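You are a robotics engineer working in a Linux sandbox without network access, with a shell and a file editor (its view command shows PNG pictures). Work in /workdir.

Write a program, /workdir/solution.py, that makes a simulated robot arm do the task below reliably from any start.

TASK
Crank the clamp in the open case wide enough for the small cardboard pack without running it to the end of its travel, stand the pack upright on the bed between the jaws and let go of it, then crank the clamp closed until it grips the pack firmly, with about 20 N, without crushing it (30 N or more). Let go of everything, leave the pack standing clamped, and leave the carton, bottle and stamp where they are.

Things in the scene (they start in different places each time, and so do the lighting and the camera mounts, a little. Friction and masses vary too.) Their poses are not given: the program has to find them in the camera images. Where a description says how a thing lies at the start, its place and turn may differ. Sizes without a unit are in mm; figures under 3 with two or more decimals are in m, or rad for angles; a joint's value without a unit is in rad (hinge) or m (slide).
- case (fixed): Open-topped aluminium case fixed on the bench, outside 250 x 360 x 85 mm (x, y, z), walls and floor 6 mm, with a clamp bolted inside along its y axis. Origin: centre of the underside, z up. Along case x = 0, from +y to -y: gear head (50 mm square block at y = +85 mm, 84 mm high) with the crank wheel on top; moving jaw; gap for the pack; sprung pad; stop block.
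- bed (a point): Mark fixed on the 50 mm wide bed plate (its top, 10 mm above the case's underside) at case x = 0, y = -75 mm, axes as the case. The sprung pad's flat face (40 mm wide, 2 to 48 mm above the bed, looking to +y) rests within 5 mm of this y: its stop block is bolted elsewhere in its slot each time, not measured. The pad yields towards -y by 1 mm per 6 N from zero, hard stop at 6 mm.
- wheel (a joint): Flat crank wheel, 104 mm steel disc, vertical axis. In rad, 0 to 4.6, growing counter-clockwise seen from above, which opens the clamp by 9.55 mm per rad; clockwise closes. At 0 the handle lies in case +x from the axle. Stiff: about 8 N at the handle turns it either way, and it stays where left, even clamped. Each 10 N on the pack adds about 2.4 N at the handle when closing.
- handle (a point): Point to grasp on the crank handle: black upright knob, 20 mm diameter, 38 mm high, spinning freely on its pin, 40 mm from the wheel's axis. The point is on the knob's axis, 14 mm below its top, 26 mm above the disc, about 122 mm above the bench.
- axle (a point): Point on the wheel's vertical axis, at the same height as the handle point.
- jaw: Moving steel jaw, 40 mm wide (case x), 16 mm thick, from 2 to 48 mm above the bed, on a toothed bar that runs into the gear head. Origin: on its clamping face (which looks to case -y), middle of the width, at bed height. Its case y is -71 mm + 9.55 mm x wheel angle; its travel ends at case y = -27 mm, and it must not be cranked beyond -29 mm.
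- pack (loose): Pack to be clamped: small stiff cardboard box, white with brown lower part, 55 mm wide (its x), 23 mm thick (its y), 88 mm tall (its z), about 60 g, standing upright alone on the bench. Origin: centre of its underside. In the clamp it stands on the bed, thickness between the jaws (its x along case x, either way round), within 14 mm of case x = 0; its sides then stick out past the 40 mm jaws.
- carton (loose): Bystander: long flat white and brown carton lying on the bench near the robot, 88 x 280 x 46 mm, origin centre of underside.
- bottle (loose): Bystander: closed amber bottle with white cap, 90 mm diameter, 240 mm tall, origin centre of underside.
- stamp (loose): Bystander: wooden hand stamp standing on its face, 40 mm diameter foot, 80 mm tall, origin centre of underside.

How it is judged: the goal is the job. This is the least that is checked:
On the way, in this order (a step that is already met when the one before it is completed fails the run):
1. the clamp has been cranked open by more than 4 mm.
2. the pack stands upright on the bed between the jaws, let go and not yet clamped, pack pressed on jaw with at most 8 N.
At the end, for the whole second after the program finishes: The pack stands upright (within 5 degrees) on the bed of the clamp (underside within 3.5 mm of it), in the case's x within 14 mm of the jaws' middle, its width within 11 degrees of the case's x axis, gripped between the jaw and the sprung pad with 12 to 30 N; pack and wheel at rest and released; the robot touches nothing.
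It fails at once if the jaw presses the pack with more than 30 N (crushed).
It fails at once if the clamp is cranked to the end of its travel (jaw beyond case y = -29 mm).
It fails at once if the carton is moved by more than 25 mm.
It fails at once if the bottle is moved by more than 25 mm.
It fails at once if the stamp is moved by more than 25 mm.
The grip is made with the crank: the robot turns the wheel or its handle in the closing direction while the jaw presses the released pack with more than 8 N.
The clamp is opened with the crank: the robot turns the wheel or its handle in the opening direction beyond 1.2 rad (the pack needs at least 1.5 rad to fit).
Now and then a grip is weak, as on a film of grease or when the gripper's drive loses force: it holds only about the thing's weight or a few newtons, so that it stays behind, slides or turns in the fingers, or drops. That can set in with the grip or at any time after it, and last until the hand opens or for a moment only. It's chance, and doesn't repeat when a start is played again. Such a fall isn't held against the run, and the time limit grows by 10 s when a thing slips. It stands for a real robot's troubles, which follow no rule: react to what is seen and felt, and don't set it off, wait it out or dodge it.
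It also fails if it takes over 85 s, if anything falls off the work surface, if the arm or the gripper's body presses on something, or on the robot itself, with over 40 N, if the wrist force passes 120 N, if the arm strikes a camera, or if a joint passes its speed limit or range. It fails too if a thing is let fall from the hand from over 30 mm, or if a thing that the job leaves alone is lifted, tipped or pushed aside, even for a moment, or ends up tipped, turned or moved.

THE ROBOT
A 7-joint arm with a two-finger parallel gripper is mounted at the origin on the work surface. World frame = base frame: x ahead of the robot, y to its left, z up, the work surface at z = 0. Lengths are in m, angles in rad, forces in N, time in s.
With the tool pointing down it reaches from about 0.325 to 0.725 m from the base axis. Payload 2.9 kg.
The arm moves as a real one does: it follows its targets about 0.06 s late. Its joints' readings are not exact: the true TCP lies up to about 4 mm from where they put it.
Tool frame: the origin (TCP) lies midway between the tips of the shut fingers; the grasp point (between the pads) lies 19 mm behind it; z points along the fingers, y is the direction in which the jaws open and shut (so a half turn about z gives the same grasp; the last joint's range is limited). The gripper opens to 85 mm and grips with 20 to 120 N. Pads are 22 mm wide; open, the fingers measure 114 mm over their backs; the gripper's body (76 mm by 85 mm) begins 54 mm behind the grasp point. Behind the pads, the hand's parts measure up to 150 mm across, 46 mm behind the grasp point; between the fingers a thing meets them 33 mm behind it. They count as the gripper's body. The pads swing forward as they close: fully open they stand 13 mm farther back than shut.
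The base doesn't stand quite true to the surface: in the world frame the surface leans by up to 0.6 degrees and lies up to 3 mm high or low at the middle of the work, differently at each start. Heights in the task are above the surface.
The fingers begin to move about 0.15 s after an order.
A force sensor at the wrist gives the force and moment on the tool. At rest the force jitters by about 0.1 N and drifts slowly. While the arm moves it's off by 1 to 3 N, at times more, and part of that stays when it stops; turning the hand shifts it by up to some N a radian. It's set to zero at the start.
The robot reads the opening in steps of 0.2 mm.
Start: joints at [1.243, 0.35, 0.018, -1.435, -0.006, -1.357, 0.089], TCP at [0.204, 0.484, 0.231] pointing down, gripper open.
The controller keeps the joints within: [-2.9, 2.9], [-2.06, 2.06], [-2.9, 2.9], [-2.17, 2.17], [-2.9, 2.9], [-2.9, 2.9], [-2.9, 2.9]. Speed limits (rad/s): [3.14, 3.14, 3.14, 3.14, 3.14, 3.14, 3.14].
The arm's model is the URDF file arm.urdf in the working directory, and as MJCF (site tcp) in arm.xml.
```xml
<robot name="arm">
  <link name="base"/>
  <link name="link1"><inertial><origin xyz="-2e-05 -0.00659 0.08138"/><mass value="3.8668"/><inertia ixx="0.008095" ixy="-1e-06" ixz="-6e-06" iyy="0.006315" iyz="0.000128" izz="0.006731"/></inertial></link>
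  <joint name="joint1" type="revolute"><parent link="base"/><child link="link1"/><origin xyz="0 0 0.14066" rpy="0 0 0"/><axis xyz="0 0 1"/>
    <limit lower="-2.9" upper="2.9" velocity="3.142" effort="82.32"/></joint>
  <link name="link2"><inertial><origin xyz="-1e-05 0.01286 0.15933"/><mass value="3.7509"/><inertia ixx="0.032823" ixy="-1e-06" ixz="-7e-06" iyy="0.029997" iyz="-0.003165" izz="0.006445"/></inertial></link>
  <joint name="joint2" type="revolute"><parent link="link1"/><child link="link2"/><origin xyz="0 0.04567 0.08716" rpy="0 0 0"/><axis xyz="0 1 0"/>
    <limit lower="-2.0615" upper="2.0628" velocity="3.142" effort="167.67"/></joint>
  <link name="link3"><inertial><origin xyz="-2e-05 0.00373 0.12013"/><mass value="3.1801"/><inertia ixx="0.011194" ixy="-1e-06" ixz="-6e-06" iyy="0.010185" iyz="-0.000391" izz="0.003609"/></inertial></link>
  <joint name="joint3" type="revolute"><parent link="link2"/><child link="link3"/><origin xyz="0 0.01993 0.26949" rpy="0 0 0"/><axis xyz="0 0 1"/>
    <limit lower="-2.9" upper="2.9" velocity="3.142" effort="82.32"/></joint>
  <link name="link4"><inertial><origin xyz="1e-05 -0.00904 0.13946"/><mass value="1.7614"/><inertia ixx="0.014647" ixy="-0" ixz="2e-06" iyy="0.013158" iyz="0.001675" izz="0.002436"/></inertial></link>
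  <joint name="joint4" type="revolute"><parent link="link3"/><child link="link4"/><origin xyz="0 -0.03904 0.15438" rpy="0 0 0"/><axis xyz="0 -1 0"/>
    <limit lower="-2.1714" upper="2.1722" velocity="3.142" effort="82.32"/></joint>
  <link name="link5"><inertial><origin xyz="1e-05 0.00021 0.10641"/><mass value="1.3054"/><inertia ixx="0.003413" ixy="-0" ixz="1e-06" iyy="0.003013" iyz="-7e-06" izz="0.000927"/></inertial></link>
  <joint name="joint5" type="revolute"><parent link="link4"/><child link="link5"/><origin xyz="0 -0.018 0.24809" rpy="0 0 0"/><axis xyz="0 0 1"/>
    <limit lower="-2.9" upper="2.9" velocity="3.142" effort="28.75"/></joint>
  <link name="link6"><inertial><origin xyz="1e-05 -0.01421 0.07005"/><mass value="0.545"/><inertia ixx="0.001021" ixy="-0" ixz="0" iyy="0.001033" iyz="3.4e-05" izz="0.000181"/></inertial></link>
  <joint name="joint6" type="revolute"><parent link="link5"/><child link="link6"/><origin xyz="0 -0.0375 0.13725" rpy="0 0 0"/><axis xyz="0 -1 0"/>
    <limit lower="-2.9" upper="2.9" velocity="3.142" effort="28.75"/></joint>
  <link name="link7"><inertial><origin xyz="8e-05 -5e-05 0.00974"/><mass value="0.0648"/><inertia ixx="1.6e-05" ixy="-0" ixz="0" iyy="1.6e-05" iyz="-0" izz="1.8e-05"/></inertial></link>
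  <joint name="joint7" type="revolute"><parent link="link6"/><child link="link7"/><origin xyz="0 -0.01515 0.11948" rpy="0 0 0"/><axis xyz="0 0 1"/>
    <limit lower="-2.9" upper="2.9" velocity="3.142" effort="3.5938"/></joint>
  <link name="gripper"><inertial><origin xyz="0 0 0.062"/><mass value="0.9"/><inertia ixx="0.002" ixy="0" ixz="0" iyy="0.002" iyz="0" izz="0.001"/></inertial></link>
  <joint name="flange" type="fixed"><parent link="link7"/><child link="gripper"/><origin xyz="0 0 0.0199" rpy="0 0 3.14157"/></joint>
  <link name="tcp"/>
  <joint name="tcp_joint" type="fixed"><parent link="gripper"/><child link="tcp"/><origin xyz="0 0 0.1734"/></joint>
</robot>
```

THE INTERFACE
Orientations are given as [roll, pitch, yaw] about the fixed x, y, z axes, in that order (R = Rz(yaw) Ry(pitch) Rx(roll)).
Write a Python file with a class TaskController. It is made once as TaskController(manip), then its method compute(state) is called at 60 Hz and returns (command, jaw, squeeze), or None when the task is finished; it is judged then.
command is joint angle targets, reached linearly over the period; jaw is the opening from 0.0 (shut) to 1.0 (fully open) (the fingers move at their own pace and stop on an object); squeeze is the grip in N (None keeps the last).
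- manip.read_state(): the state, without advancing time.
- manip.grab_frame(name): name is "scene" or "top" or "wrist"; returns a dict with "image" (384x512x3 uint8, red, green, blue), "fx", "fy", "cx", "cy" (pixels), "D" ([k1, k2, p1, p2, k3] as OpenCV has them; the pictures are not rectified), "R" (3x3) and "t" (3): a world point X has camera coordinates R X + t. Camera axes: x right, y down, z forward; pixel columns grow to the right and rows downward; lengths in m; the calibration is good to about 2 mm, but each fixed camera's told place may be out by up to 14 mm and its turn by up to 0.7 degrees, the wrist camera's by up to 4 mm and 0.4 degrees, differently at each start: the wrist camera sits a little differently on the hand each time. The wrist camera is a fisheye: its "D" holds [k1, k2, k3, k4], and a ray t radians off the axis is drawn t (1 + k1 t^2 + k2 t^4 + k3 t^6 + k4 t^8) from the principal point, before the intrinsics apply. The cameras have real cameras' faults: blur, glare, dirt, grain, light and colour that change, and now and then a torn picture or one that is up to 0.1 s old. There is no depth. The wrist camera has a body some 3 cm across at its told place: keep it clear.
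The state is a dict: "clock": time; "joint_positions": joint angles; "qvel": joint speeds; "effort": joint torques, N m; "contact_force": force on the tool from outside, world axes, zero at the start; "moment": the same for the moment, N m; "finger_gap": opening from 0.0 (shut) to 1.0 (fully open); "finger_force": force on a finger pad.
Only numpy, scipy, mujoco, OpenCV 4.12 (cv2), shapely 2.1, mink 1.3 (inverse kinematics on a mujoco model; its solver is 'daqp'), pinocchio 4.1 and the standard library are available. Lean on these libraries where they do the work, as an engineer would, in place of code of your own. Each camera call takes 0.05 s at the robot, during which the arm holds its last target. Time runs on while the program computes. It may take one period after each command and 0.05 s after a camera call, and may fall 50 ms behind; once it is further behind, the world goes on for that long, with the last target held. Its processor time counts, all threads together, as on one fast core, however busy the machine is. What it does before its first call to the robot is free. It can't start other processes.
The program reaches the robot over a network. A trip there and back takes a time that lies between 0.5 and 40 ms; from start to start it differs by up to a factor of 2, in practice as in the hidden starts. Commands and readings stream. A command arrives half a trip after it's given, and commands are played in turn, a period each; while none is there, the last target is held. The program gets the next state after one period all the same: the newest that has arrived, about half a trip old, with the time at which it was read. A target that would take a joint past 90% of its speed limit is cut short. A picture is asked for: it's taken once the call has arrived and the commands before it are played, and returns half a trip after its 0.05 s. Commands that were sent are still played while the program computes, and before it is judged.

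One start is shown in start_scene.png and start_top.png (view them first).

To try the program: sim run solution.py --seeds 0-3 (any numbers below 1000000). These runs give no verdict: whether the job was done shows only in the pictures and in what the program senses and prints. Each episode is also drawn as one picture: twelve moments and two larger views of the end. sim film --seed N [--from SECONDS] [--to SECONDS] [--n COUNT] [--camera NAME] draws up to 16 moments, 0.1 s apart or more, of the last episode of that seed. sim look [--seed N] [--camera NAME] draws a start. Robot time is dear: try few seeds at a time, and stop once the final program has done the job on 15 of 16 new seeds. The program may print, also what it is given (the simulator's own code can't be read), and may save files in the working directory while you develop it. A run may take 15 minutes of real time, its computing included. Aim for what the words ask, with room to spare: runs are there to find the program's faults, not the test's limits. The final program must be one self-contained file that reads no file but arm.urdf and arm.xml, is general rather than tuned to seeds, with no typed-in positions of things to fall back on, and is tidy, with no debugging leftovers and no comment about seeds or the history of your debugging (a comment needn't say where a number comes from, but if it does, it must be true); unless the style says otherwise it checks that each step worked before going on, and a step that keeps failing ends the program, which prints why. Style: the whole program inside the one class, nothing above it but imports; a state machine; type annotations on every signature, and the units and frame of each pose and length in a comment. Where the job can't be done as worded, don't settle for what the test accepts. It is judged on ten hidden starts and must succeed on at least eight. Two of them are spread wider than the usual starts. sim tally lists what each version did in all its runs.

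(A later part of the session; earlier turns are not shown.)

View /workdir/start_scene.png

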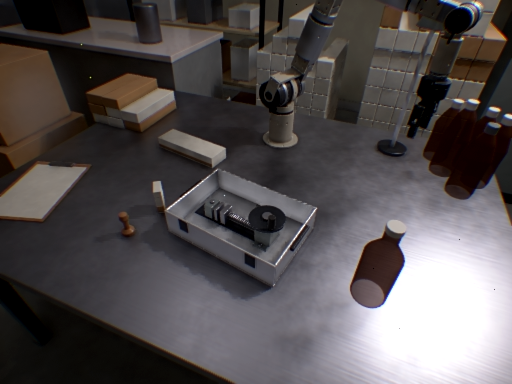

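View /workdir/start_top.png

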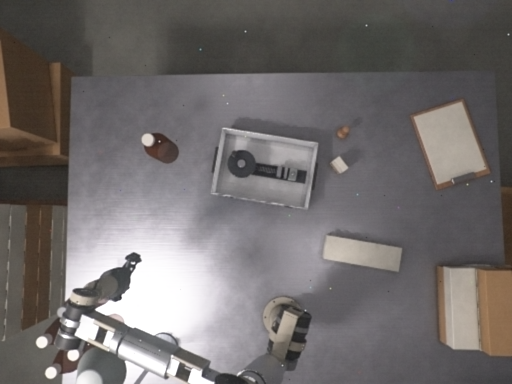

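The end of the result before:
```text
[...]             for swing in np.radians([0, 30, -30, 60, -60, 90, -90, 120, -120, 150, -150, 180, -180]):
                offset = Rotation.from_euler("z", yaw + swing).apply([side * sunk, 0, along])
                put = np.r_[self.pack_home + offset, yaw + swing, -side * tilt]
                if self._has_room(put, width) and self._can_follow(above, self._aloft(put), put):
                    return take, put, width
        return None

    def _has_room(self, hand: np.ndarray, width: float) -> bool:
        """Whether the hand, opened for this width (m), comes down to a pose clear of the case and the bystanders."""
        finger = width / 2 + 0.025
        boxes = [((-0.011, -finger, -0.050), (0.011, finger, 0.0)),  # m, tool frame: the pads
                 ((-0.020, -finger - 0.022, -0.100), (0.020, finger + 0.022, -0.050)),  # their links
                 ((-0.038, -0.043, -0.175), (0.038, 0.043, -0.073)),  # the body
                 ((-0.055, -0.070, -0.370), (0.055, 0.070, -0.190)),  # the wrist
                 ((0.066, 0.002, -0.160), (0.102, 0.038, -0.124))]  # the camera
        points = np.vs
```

```bash
cd /workdir && wc -l solution.py && sed -n 1,560p solution.py
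```

```bash
cd /workdir && sed -n 560,1100p solution.py
```

```text
1092 solution.py
from __future__ import annotations

from collections import Counter, deque
from collections.abc import Callable, Generator, Iterable, Sequence
from enum import Enum, auto
from itertools import chain, product, takewhile
from typing import Any

import cv2
import mink
import mujoco
import numpy as np
from scipy.optimize import least_squares
from scipy.spatial import KDTree
from scipy.spatial.transform import Rotation


class TaskController:
    """Cranks the clamp open, stands the pack between its jaws and cranks it shut to about 20 N.

    Things are found by fitting wire models to the edges in the pictures. The clamping force is
    read off the sprung pad's deflection, with the wrist force as a guard.

    Units are m, rad, N and s throughout. The arrays that are passed around:
      hand pose  [x, y, z, yaw, tilt]: the TCP in the world frame. The tool points down, is tilted
                 about its y axis and then turned about the vertical.
      pack pose  [x, y, z, roll, pitch, yaw]: the centre of its underside in the world frame.
      clamp      the case's pose, as for the pack, then the wheel angle and the case-frame y of the
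                 jaw's face, of the pad's face and of the stop block's bolt.
      edges      rows [point (3), tangent (3), polarity, part] in the thing's own frame. Seen from
                 above, polarity 1 is brighter on the left, -1 on the right, 0 either way.
    """

    class State(Enum):
        FIND_CASE = auto()
        SURVEY_CLAMP = auto()
        OPEN_CLAMP = auto()
        CHECK_OPENING = auto()
        FIND_PACK = auto()
        SEARCH_PACK = auto()
        STAND_PACK_UP = auto()
        PULL_PACK_CLEAR = auto()
        PICK_PACK = auto()
        PLACE_PACK = auto()
        CHECK_PLACING = auto()
        CLOSE_CLAMP = auto()
        CHECK_GRIP = auto()
        DONE = auto()

    class Setback(Exception):
        """A step did not work: why, and the state from which to try again."""

        def __init__(self, reason: str, resume: TaskController.State) -> None:
            super().__init__(reason)
            self.resume = resume

    Motion = Generator[None, None, Any]  # yields once per control period
    Step = Generator[None, None, State]  # a state's work; returns the next state

    RATE = 60.0  # Hz
    DELAY = 0.08  # s from a command to the arm's answer
    TRIES = 4  # setbacks in one state that end the program

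    # The robot.
    STROKE = 0.085  # m, the fingers' full opening
    CAMERA_OFFSET = np.array([0.084, -0.020, 0.0])  # m, world frame at yaw 0: TCP to below the camera
    REACH = (0.33, 0.70)  # m from the base axis, for viewpoints
    HOVER = 0.16  # m, TCP above the bench: clears the clamp, the pack and the stamp
    ALOFT = 0.21  # m, TCP above the bench: the same for a tilted hand
    HIGH = 0.30  # m, TCP above the bench: clears the bottle too

    # The clamp, in m in the case frame.
    CASE, KNOB, JAW, PAD, BLOCK = range(5)  # its parts
    ANGLE, JAW_Y, PAD_Y, BOLT_Y = range(6, 10)  # places in the clamp array
    CASE_SIZE = np.array([0.250, 0.360, 0.085])
    WALL = 0.006  # the walls' and the floor's thickness
    AXLE = np.array([0.0, 0.085, 0.0])
    CRANK_RADIUS = 0.040
    KNOB_GRIP_Z = 0.113  # TCP height on the knob: the fingertips pass over the wheel's hub
    BED_Z, JAW_TOP_Z, KNOB_TOP_Z = 0.010, 0.058, 0.136
    JAW_SHUT_Y = -0.071
    BOLT_BEHIND_PAD = 0.0324  # with the pad unloaded
    LEAD = 0.00955  # m of jaw travel per rad
    WIDEST_ANGLE = 3.85  # rad, which leaves the jaw 5 mm short of the forbidden part of its travel
    OPEN_GAP = 0.038  # m between jaw and pad while the pack goes in
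    PAD_STIFFNESS = 6000.0  # N/m
    DRAG_PER_GRIP = 0.24  # N at the knob per N on the pack
    GRIP, GRIP_TOLERANCE = 20.0, 4.0  # N on the pack

    # The pack, in m in its own frame.
    PACK_SIZE = np.array([0.055, 0.023, 0.088])
    BAND_Z = (0.006, 0.029)  # the brown band round it
    PACK_GRIP_Z = 0.060  # TCP height on it: the fingertips stay above the jaws
    PACK_SQUEEZE = 25.0  # N
    # How it can rest (upright, on a broad side, on a narrow side): roll, pitch (rad), origin's height (m).
    RESTS = ((0.0, 0.0, 0.0), (np.pi / 2, 0.0, 0.0115), (0.0, np.pi / 2, 0.0275))

    class View:
        """A picture with the lens distortion taken out, and the camera that took it."""

        FINGER_ROW = 240  # px: the wrist camera sees the hand below this row

        def __init__(self, frames: Sequence[dict[str, Any]], mount: np.ndarray) -> None:
            """mount: the camera's shift (m) and turn (rad) from its told pose, in its own frame."""
            frame = frames[len(frames) // 2]
            self.mount, self.R, self.t = mount, np.array(frame["R"]), np.array(frame["t"])
            raw = np.sort([f["image"] for f in frames], axis=0)[len(frames) // 2]  # outvotes a torn one
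            lens = np.array([[frame["fx"], 0, frame["cx"]], [0, frame["fy"], frame["cy"]], [0, 0, 1]])
            self.K, size, undistort = lens.copy(), raw.shape[1::-1], cv2.initUndistortRectifyMap
            if len(frame["D"]) == 4:
                raw = cv2.medianBlur(raw, 3)[:self.FINGER_ROW]
                self.K[:2, 2], size, undistort = (360, 270), (720, 340), cv2.fisheye.initUndistortRectifyMap
            u, v = undistort(lens, np.array(frame["D"]), np.eye(3), self.K, size, cv2.CV_32FC1)
            self.valid = np.float32((u > 3) & (u < raw.shape[1] - 4) & (v > 3) & (v < raw.shape[0] - 4))
            rgb = cv2.remap(raw, u, v, cv2.INTER_CUBIC, borderMode=cv2.BORDER_REPLICATE)
            red, green, blue = cv2.split(cv2.GaussianBlur(np.float32(rgb), (0, 0), 0.8))
            self.grey = (red + green + blue) / 3
            grain = np.median(np.abs(np.diff(np.log(self.grey[::4] + 15)))[self.valid[::4, 1:] > 0])
            self.faint = float(np.clip(4 * grain, 0.008, 0.02))  # the relative slope per px of the faintest edge
            self.slope = self.unit_slope(self.grey) * self.valid[..., None]
            warmth = (red - blue) / (red + blue + 20)
            self.brown = np.clip((warmth - np.median(warmth[::4, ::4]) - 0.03) / 0.15, 0, 1) * self.valid

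        def unit_slope(self, grey: np.ndarray) -> np.ndarray:
            """The brightness gradient, of length 1 on any clear edge and 0 on a plain surface."""
            dx, dy = (cv2.Sobel(np.log(grey + 15), -1, *axis, scale=1 / 8) for axis in ((1, 0), (0, 1)))
            length = np.sqrt(dx * dx + dy * dy + self.faint ** 2)
            return cv2.merge([dx / length, dy / length])

        @staticmethod
        def sample(image: np.ndarray, pixels: np.ndarray) -> np.ndarray:
            """The image's values at an array (n, m, 2) of pixel positions."""
            return cv2.remap(image, np.float32(pixels), None, cv2.INTER_LINEAR)

        def matrix(self, mount: np.ndarray | None = None) -> np.ndarray:
            """The 3 x 4 projection from the world frame (m) to pixels."""
            mount = self.mount if mount is None else mount
            return self.K @ cv2.Rodrigues(mount[3:])[0] @ np.c_[self.R, self.t - mount[:3]]

        def eye(self) -> np.ndarray:
            """The camera's position in the world frame (m)."""
            return self.R.T @ (self.mount[:3] - self.t)

        def project(self, points: np.ndarray, mount: np.ndarray | None = None) -> np.ndarray:
            """The pixels of world points (m)."""
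            matrix = self.matrix(mount)
            rays = points @ matrix[:, :3].T + matrix[:, 3]
            return rays[..., :2] / np.maximum(rays[..., 2:], 1e-3)

        def sweep(self, points: np.ndarray, shifts: np.ndarray) -> tuple[np.ndarray, np.ndarray]:
            """Pixel columns and rows (shift, point) of world points moved by each world shift (m)."""
            matrix = self.matrix()
            rays, moves = np.float32(points @ matrix[:, :3].T + matrix[:, 3]), np.float32(shifts @ matrix[:, :3].T)
            u, v, depth = (np.add.outer(moves[:, i], rays[:, i]) for i in range(3))
            depth = np.maximum(depth, 1e-3)
            return u / depth, v / depth

        def agreement(self, edges: np.ndarray, shifts: np.ndarray) -> np.ndarray:
            """How well (-1 to 1) each world-frame edge lies on one in the picture, for each shift (m)."""
            u, v = self.sweep(edges[:, :3], shifts)
            tu, tv, tw = np.float32(self.matrix()[:, :3] @ edges[:, 3:6].T)
            du, dv = tu - u * tw, tv - v * tw
            gu, gv = cv2.split(cv2.remap(self.slope, u, v, cv2.INTER_LINEAR))
            across, along = gu * dv - gv * du, gu * du + gv * dv
            sign = np.where(edges[:, 6] == 0, 1, np.sign(across) * np.float32(edges[:, 6])) if edges[:, 6].any() else 1
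            return (sign * across * across - along * along) / (du * du + dv * dv + 1e-6)

        def match(self, edges: np.ndarray, reach: float) -> tuple[np.ndarray, np.ndarray, np.ndarray]:
            """The picture's edge within reach (px) of each world-frame edge: pixel, normal and weight.

            The weight is -1 for an edge that is out of the picture.
            """
            here = self.project(edges[:, :3])
            along = self.project(edges[:, :3] + 1e-3 * edges[:, 3:6]) - here
            along /= np.maximum(np.linalg.norm(along, axis=1, keepdims=True), 1e-9)
            normal = along[:, ::-1] * [1, -1]
            offsets = np.arange(-reach - 1, reach + 1.01, 0.5)
            pixels = here[:, None] + offsets[:, None] * normal[:, None]
            profile = np.mean([self.sample(self.grey, pixels + k * along[:, None]) for k in (-1.2, 0, 1.2)], axis=0)
            slope = (profile[:, 2:] - profile[:, :-2]) / (profile.mean(axis=1, keepdims=True) + 15)
            slope = np.where(edges[:, 6:7] == 0, np.abs(slope), slope * edges[:, 6:7])
            before, middle, after, offsets = slope[:, :-2], slope[:, 1:-1], slope[:, 2:], offsets[2:-2]
            peaks = np.maximum(middle, 0) * ((middle >= before) & (middle > after))
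            best = np.arange(len(edges)), np.argmax(np.sqrt(peaks) * np.exp(-(offsets / reach) ** 2), axis=1)
            bend = np.minimum(before[best] - 2 * middle[best] + after[best], -1e-9)
            offset = offsets[best[1]] + np.clip((before[best] - after[best]) / bend, -1, 1) / 4
            weight = peaks[best] ** 2 / (peaks[best] ** 2 + self.faint ** 2)
            inside = self.sample(self.valid, pixels).min(axis=1) > 0.99
            return here + offset[:, None] * normal, normal, np.where(inside, weight, -1)

    # ---------------------------------------------------------------- the state machine

    def __init__(self, manip: Any) -> None:
        cv2.setNumThreads(1)
        model = mujoco.MjModel.from_xml_path("arm.xml")
        self.arm = mink.Configuration(model)
        self.tool_task = mink.FrameTask("tcp", "site", position_cost=1.0, orientation_cost=1.0)
        self.elbow_task = mink.PostureTask(model, cost=[0, 0, 0.01, 0, 0, 0, 0], gain=0.05)
        self.elbow_task.set_target(np.zeros(model.nq))
        self.limits = [mink.ConfigurationLimit(model, min_distance_from_limits=0.03)]
        self.pack_model = self._pack_model(0.004)
        self.rough_pack_model = self._pack_model(0.018)

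        self.mounts = {name: np.zeros(6) for name in ("top", "scene", "wrist")}  # see View
        self.fixed_views: list[TaskController.View] = []
        self.clamp, self.pack = np.zeros(10), np.zeros(6)
        self.pack_guesses: list[np.ndarray] = []  # pack poses still to be looked at
        self.pack_home: np.ndarray | None = None  # m, world frame: where it first stood
        self.pack_in_clamp = False
        self.bystanders = np.empty((0, 3))  # m, world frame: places taken by stamp and bottle
        self.wheel_view: TaskController.View | None = None  # taken since the wheel last turned
        self.play = 0.0  # m along case y by which the open gap is wider than the pack is thick
        self.unloaded = np.zeros(2)  # m along case y from the bolt to jaw and pad, before the closing
        self.squash = 0.0  # m along case y by which the jaw has pushed the pad back; < 0: play left
        self.drag = 8.0  # N at the knob that turn the unloaded wheel
        self.forces: deque[np.ndarray] = deque(maxlen=6)  # N, world frame

        self.manip = manip
        self.state = manip.read_state()
        self.joints = np.array(self.state["joint_positions"])
        tool = self._tool()
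        self.hand = np.r_[tool[:3, 3], np.arctan2(tool[1, 0], tool[0, 0]), 0]  # commanded hand pose
        self.opening, self.squeeze = self.STROKE, 25.0  # m, N
        self.step = self.State.FIND_CASE
        self.setbacks: Counter[TaskController.State] = Counter()
        self.machine = self._run()

    def compute(self, state: dict[str, Any]) -> tuple[np.ndarray, float, float] | None:
        self.state = state
        self.forces.append(np.array(state["contact_force"]))
        try:
            next(self.machine)
        except StopIteration:
            return None
        return self.joints, self.opening / self.STROKE, self.squeeze

    def _run(self) -> Motion:
        while self.step is not self.State.DONE:
            try:
                self.step = yield from getattr(self, f"_{self.step.name.lower()}")()
            except self.Setback as setback:
                self.setbacks[self.step] += 1
                print(f"{self.state['clock']:.1f} s, {self.step.name}: {setback}")
                if self.setbacks[self.step] >= self.TRIES:
                    print(f"Giving up: {self.step.name} failed {self.TRIES} times.")
                    return
                self.step = setback.resume
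        print(f"Done at {self.state['clock']:.1f} s: the pack is held with {self.squash * self.PAD_STIFFNESS:.1f} N.")

    def _find_case(self) -> Step:
        self.fixed_views = [self._picture("top"), self._picture("scene")]
        self.clamp, score = self._spot_case(self.fixed_views[0])
        if score < 0.3:
            yield from self._wait(0.3)
            raise self.Setback("no case in the top picture", self.State.FIND_CASE)
        return self.State.SURVEY_CLAMP

    def _survey_clamp(self) -> Step:
        """Measures the clamp from three sides, which also shows how the wrist camera really sits."""
        above = self._viewpoint(self._to_world(self.clamp, [0.06, 0, 0]), self.HIGH, self.clamp[5])
        if self.hand[2] < self.HIGH - 0.01:
            yield from self._move(np.r_[(3 * self.hand[:2] + above[:2]) / 4, self.HIGH, self.hand[3:]])
        self.mounts["wrist"][:] = 0
        views = [(yield from self._look(above))]
        clamp, score = self._spot_case(views[0])
        if score < 0.2 or np.linalg.norm(clamp[:2] - self.clamp[:2]) > 0.08:
            raise self.Setback("the case is not where the top camera saw it", self.State.SURVEY_CLAMP)
        self.clamp = clamp
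        views.append((yield from self._look(self._gap_viewpoint())))
        views.append((yield from self._look(self._wheel_viewpoint())))
        if not self._fit_clamp(views):
< truncated lines 273-309 >
..._pack(self) -> Step:
        """Looks, from higher up, for a pack that got away near the place where it last was."""
        centre = np.r_[self.pack[:2], self.clamp[2]]
        yield from self._rise()
        views = yield from self._look_both_sides(centre, self.HIGH - 0.02, self.clamp[5])
        places = self._busiest(views, centre + self._grid(0.15, 0.005), 0.03, 0.6)
        places[:, 2] += self.WALL * self._in_case(places)
        guess, score = max((self._scan_pack(views, places + [0, 0, z], self._turns(rest))[0]
                            for rest, (_, _, z) in enumerate(self.RESTS)), key=lambda found: found[1])
        if score < 0.35:
            self.pack[:2] = (self.pack[:2] + self.pack_home[:2]) / 2
            raise self.Setback("the pack is not to be seen", self.State.SEARCH_PACK)
        self.pack, self.pack_guesses = guess.copy(), [guess]
        return self.State.FIND_PACK

    def _stand_pack_up(self) -> Step:
        """Takes the fallen pack with the hand leaning one way and sets it down leaning the other."""
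        plan = self._plan_stand_up()
        if plan is None:
            raise self.Setback("the hand cannot lean over the fallen pack", self.State.PULL_PACK_CLEAR)
        take, put, width = plan
        self.opening = width + 0.020
        above, near = self._approach(take)
        yield from self._move(above)
        try:
            yield from self._move(near, 0.2)
            yield from self._take(take, width)
            yield from self._carry(chain(self._move(near), self._move(above, 0.2)), width)
            yield from self._carry(self._move(self._aloft(put)), width)
            yield from self._carry(self._move(put + [0, 0, 0.025, 0, 0], 0.2), width)
            yield from self._carry(self._set_down(put[2], 0.06), width)
            yield from self._let_go()
        except self.Setback:
            yield from self._straighten(above)
            raise
        yield from self._straighten(above)
        self.pack = np.r_[self.pack_home, 0, 0, put[3] + (np.pi / 2 if width == self.PACK_SIZE[0] else 0)]
        self.pack_guesses = [self.pack.copy()]
        return self.State.FIND_PACK

    def _pull_pack_clear(self) -> Step:
        """Pulls the fallen pack back by its foot, away from whatever its top points at."""
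        take, width = self._fallen_grasp(0.025)
        pull = -0.065 * np.array([np.cos(take[3]), np.sin(take[3]), 0, 0, 0])  # m, world frame
        take[3] = self._nearest_yaw(take[3], take)
        if not (self._has_room(take, width) and self._has_room(take + pull, width)):
            raise self.Setback("there is no room for the hand at the fallen pack", self.State.PULL_PACK_CLEAR)
        self.opening = width + 0.020
        yield from self._move(np.r_[take[:2], self.hand[2], take[3:]])
        yield from self._move(take + [0, 0, 0.035, 0, 0], 0.2)
        yield from self._take(take, width)
        yield from self._carry(self._move(take + pull + [0, 0, 0.002, 0, 0]), width)
        yield from self._let_go()
        self.pack[:2] += pull[:2]
        self.pack_guesses = [self.pack.copy()]
        return self.State.FIND_PACK

    def _pick_pack(self) -> Step:
        """Takes the standing pack across its thickness and lifts it above the case's rim."""
        grasp = np.r_[self.pack[:3] + [0, 0, self.PACK_GRIP_Z], self._nearest_yaw(self.pack[5], self.pack), 0]
        self.opening = self.PACK_SIZE[1] + 0.020
        yield from self._move(grasp + [0, 0, 0.045, 0, 0])
        yield from self._take(grasp, self.PACK_SIZE[1])
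        band = self._band_in_hand()
        past_wheel = self._to_local(self.clamp, grasp[:3])[1] > 0
        height = self.clamp[2] + (self.KNOB_TOP_Z if past_wheel else self.CASE_SIZE[2]) + self.PACK_GRIP_Z + 0.032
        lift = chain(self._move(np.r_[grasp[:2], height, grasp[3:]], 0.15), self._wait(0.15))
        yield from self._carry(takewhile(lambda _: self._grip_is_firm(), lift), self.PACK_SIZE[1])
        if not self._grip_is_firm() or self.hand[2] < height - 0.001 or abs(self._band_in_hand() - band) > 0.006:
            yield from self._carry(self._set_down(grasp[2], 0.10), self.PACK_SIZE[1])
            yield from self._let_go()
            raise self.Setback("the pack is not held firmly", self.State.FIND_PACK)
        return self.State.PLACE_PACK

    def _place_pack(self) -> Step:
        """Stands the pack on the bed, midway between jaw and pad."""
        middle = (self.clamp[self.JAW_Y] + self.clamp[self.PAD_Y]) / 2
        seat = np.r_[self._to_world(self.clamp, [0, middle, self.BED_Z]), 0, 0, self.clamp[5]]
        hand, width = np.r_[seat[:3] + [0, 0, self.PACK_GRIP_Z], seat[5], 0], self.PACK_SIZE[1]
        yield from self._carry(self._move(np.r_[hand[:2], self.hand[2], hand[3:]], 0.25), width)
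        yield from self._carry(self._settle(), width)
        yield from self._carry(self._set_down(hand[2], 0.07), width)
        if self.hand[2] > hand[2] + 0.035:
            yield from self._carry(self._move(hand + [0, 0, 0.100, 0, 0], 0.15), width)
            raise self.Setback("the pack met the top of the jaws", self.State.PLACE_PACK)
        yield from self._let_go()
        self.pack = seat
        return self.State.CHECK_PLACING

    def _check_placing(self) -> Step:
        view = yield from self._look(self._gap_viewpoint())
        self.pack_in_clamp = self._find_seated_pack(view)
        if not self.pack_in_clamp:
            raise self.Setback("the pack does not stand between the jaws", self.State.SEARCH_PACK)
        if abs(self._to_local(self.clamp, self.pack[:3])[0]) > 0.009:
            self.pack_in_clamp, self.pack_guesses = False, [self.pack]
            raise self.Setback("the pack stands off the jaws' middle", self.State.FIND_PACK)
        self._measure_jaws(view, self.State.CHECK_PLACING)
        self.unloaded, self.squash = self._from_bolt(), -self.play
        return self.State.CLOSE_CLAMP

    def _close_clamp(self) -> Step:
        yield from self._sight_knob(self.State.CHECK_GRIP)
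        turn = (self.GRIP / self.PAD_STIFFNESS - self.squash) / self.LEAD
        yield from self._crank(self.clamp[self.ANGLE] - turn, self.State.CHECK_GRIP)
        return self.State.CHECK_GRIP

    def _check_grip(self) -> Step:
        """Reads the pad's deflection three ways: off the pad, the pack and the jaw, which also shows any play."""
        view = yield from self._look(self._gap_viewpoint())
        if not self._find_seated_pack(view):
            raise self.Setback("the pack no longer stands between the jaws", self.State.CHECK_GRIP)
        self._measure_jaws(view, self.State.CHECK_GRIP)
        by_jaw, by_pad = self.unloaded - self._from_bolt() - [self.play, 0]
        pack_face = self._to_local(self.clamp, self.pack[:3])[1] - self.PACK_SIZE[1] / 2
        by_pack = self.clamp[self.BOLT_Y] + self.unloaded[1] - pack_face
        self.squash = by_jaw if by_pad < 0.0008 and by_jaw < 0 else float(np.median([by_jaw, by_pad, by_pack]))
        force = max(self.squash, 0) * self.PAD_STIFFNESS
        if abs(force - self.GRIP) > self.GRIP_TOLERANCE:
            raise self.Setback(f"the pack is held with {force:.0f} N", self.State.CLOSE_CLAMP)
        return self.State.DONE

    # ---------------------------------------------------------------- handling the pack

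    def _take(self, grasp: np.ndarray, width: float) -> Motion:
        """Comes down to a hand pose from above it and grips the pack, which is this wide (m) there."""
        yield from self._settle()
        if (yield from self._lower(grasp[2], 0.07, 6.0)):
            yield from self._rise()
            raise self.Setback("the fingers met something at the pack", self.State.FIND_PACK)
        yield from self._settle()
        if abs((yield from self._grasp(self.PACK_SQUEEZE)) - width) > 0.004:
            yield from self._let_go()
            raise self.Setback("the fingers did not close on the pack", self.State.FIND_PACK)

    def _carry(self, motion: Iterable[None], width: float) -> Motion:
        """Runs a motion for as long as the pack, this wide (m), is between the fingers."""
        for _ in motion:
            yield
            if self._finger_gap() < width - 0.006:
                self.pack[:2] = self._tool()[:2, 3]
                yield from self._let_go()
                x, y, _ = self._to_local(self.clamp, self.pack[:3])
                over_gap = abs(x) < 0.02 and self.clamp[self.PAD_Y] < y < self.clamp[self.JAW_Y]
                raise self.Setback("the pack slipped out of the fingers",
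                                   self.State.CHECK_PLACING if over_gap else self.State.SEARCH_PACK)

    def _grip_is_firm(self) -> bool:
        return self.state["finger_force"] > 0.7 * self.squeeze

    def _set_down(self, z: float, speed: float) -> Motion:
        """Lowers the held pack at a speed (m/s) until it stands, which should be with the TCP at world z (m)."""
        if not (yield from self._lower(z + 0.010, speed, 4.0)):
            yield from self._lower(z - 0.007, 0.015, 3.5)

    def _aloft(self, hand: np.ndarray) -> np.ndarray:
        """The hand pose above this one at which the hand can tilt freely."""
        return np.r_[hand[:2], self.clamp[2] + self.ALOFT, hand[3:]]

    def _approach(self, take: np.ndarray) -> tuple[np.ndarray, np.ndarray]:
        """The hand poses on the way down to a leaning one: upright and aloft, then leaning and near."""
        return self._aloft(take) * [1, 1, 1, 1, 0], take + [0, 0, 0.045, 0, 0]

    def _straighten(self, came_by: np.ndarray) -> Motion:
        """Brings a leaning hand upright, if need be back through a hand pose that it came by."""
        upright = self._aloft(np.r_[self.hand[:3], self.clamp[5], 0])
        if self._route(self.hand, upright, self.joints) is None:
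            yield from self._move(came_by)
        yield from self._move(upright)

    def _fallen_grasp(self, along: float) -> tuple[np.ndarray, float]:
        """The upright hand pose, its x axis towards the fallen pack's top, this far (m) from the pack's underside.

        Also returns the pack's width (m) between the fingers.
        """
        spot = self._to_world(self.pack, [0, 0, along])
        x, y, _ = spot - self.pack[:3]
        on_broad_side = self._rest(self.pack) == 1
        grasp = np.r_[spot - [0, 0, 0.0025 * on_broad_side], np.arctan2(y, x), 0]
        return grasp, self.PACK_SIZE[0 if on_broad_side else 1]

    def _plan_stand_up(self) -> tuple[np.ndarray, np.ndarray, float] | None:
        """Hand poses, about a quarter turn of tilt apart, to take the fallen pack and stand it where it first stood.

        Also returns its width (m) between the fingers.
        """
        along = 0.066  # m from the pack's underside to the TCP
        grasp, width = self._fallen_grasp(along)
        sunk = self.pack[2] - grasp[2]  # m from the pack's axis down to the TCP
        for lean, side in product(np.radians([35, 25, 45, 15, 6]), (-1, 1)):
            yaw = grasp[3] if side > 0 else grasp[3] - np.copysign(np.pi, grasp[3])
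            take = np.r_[grasp[:3], yaw, side * lean]
            above, near = self._approach(take)
            if not (self._has_room(take, width) and self._can_follow(above, near, take)):
                continue
            tilt = min(np.pi / 2 - lean, np.radians(75))  # the pack rocks upright from what this leaves
            for swing in np.radians([0, 30, -30, 60, -60, 90, -90, 120, -120, 150, -150, 180, -180]):
                offset = Rotation.from_euler("z", yaw + swing).apply([side * sunk, 0, along])
                put = np.r_[self.pack_home + offset, yaw + swing, -side * tilt]
                if self._has_room(put, width) and self._can_follow(above, self._aloft(put), put):
                    return take, put, width
        return None

    def _has_room(self, hand: np.ndarray, width: float) -> bool:
        """Whether the hand, opened for this width (m), comes down to a pose clear of the case and the bystanders."""
        finger = width / 2 + 0.025
        boxes = [((-0.011, -finger, -0.050), (0.011, finger, 0.0)),  # m, tool frame: the pads
                 ((-0.020, -finger - 0.022, -0.100), (0.020, finger + 0.022, -0.050)),  # their links
                 ((-0.038, -0.043, -0.175), (0.038, 0.043, -0.073)),  # the body
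                 ((-0.055, -0.070, -0.370), (0.055, 0.070, -0.190)),  # the wrist
                 ((0.066, 0.002, -0.160), (0.102, 0.038, -0.124))]  # the camera
        points = np.vstack([np.mgrid[tuple(slice(a, b, 9j) for a, b in zip(*box))].reshape(3, -1).T for box in boxes])
        far_back = points[:, 2] < -0.110
        points = self._to_world(np.r_[hand[:3], np.pi, hand[4], hand[3]], points)
        x, y, z = self._to_local(self.clamp, points).T
        past_wall = np.maximum(np.abs(x) - self.CASE_SIZE[0] / 2, np.abs(y) - self.CASE_SIZE[1] / 2)
        hits = [(past_wall > -0.012) & (past_wall < 0.016) & (z < self.CASE_SIZE[2] + 0.006),
                far_back & (z < 0.050),  # the carton, wherever it lies
                (past_wall < 0) & (np.abs(x) < 0.028) & (z < 0.070),  # the clamp
                (np.hypot(x, y - self.AXLE[1]) < 0.060) & (z < self.KNOB_TOP_Z + 0.006),  # wheel and knob
                (KDTree(self.bystanders[:, :2]).query(points[:, :2])[0] < 0.025) & (z < 0.090)]
        return not np.any(hits)

    def _rest(self, pack: np.ndarray) -> int:
        """Which of RESTS a pack pose is."""
        return int(np.argmin([np.hypot(pack[3] - roll, pack[4] - pitch) for roll, pitch, _ in self.RESTS]))

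    def _pack_centre(self, pack: np.ndarray) -> np.ndarray:
        """In m, in the world frame."""
        return self._to_world(pack, self.PACK_SIZE * [0, 0, 0.5])

    def _nearest_yaw(self, yaw: float, place: np.ndarray) -> float:
        """This hand yaw (rad, world frame) or its opposite, whichever turns the wrist less at a world place (m)."""
        middle = (self.clamp[5] + np.arctan2(place[1], place[0])) / 2
        return middle + (yaw - middle + np.pi / 2) % np.pi - np.pi / 2

    # ---------------------------------------------------------------- the crank

    def _sight_knob(self, resume: State) -> Motion:
        """Measures the wheel's place and angle with the hand turned as it will be on the knob."""
        view = self.wheel_view or (yield from self._look(self._wheel_viewpoint()))
        self.wheel_view = None
        if not self._fit_knob(view):
            raise self.Setback("the knob is not where the jaw puts it", resume)

    def _crank(self, goal: float, resume: State) -> Motion:
        """Takes the knob, turns the wheel to the goal angle (rad) and lets go."""
        start = self.clamp[self.ANGLE]
        knob = self._to_world(self.clamp, self.AXLE + self._crank_arm(start) + [0, 0, self.KNOB_GRIP_Z])
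        self.opening = 0.044
        yield from self._move(np.r_[knob + [0, 0, 0.035], self.clamp[5] - np.pi / 2, 0])
        yield from self._settle()
        if (yield from self._lower(knob[2], 0.06, 6.0)):
```

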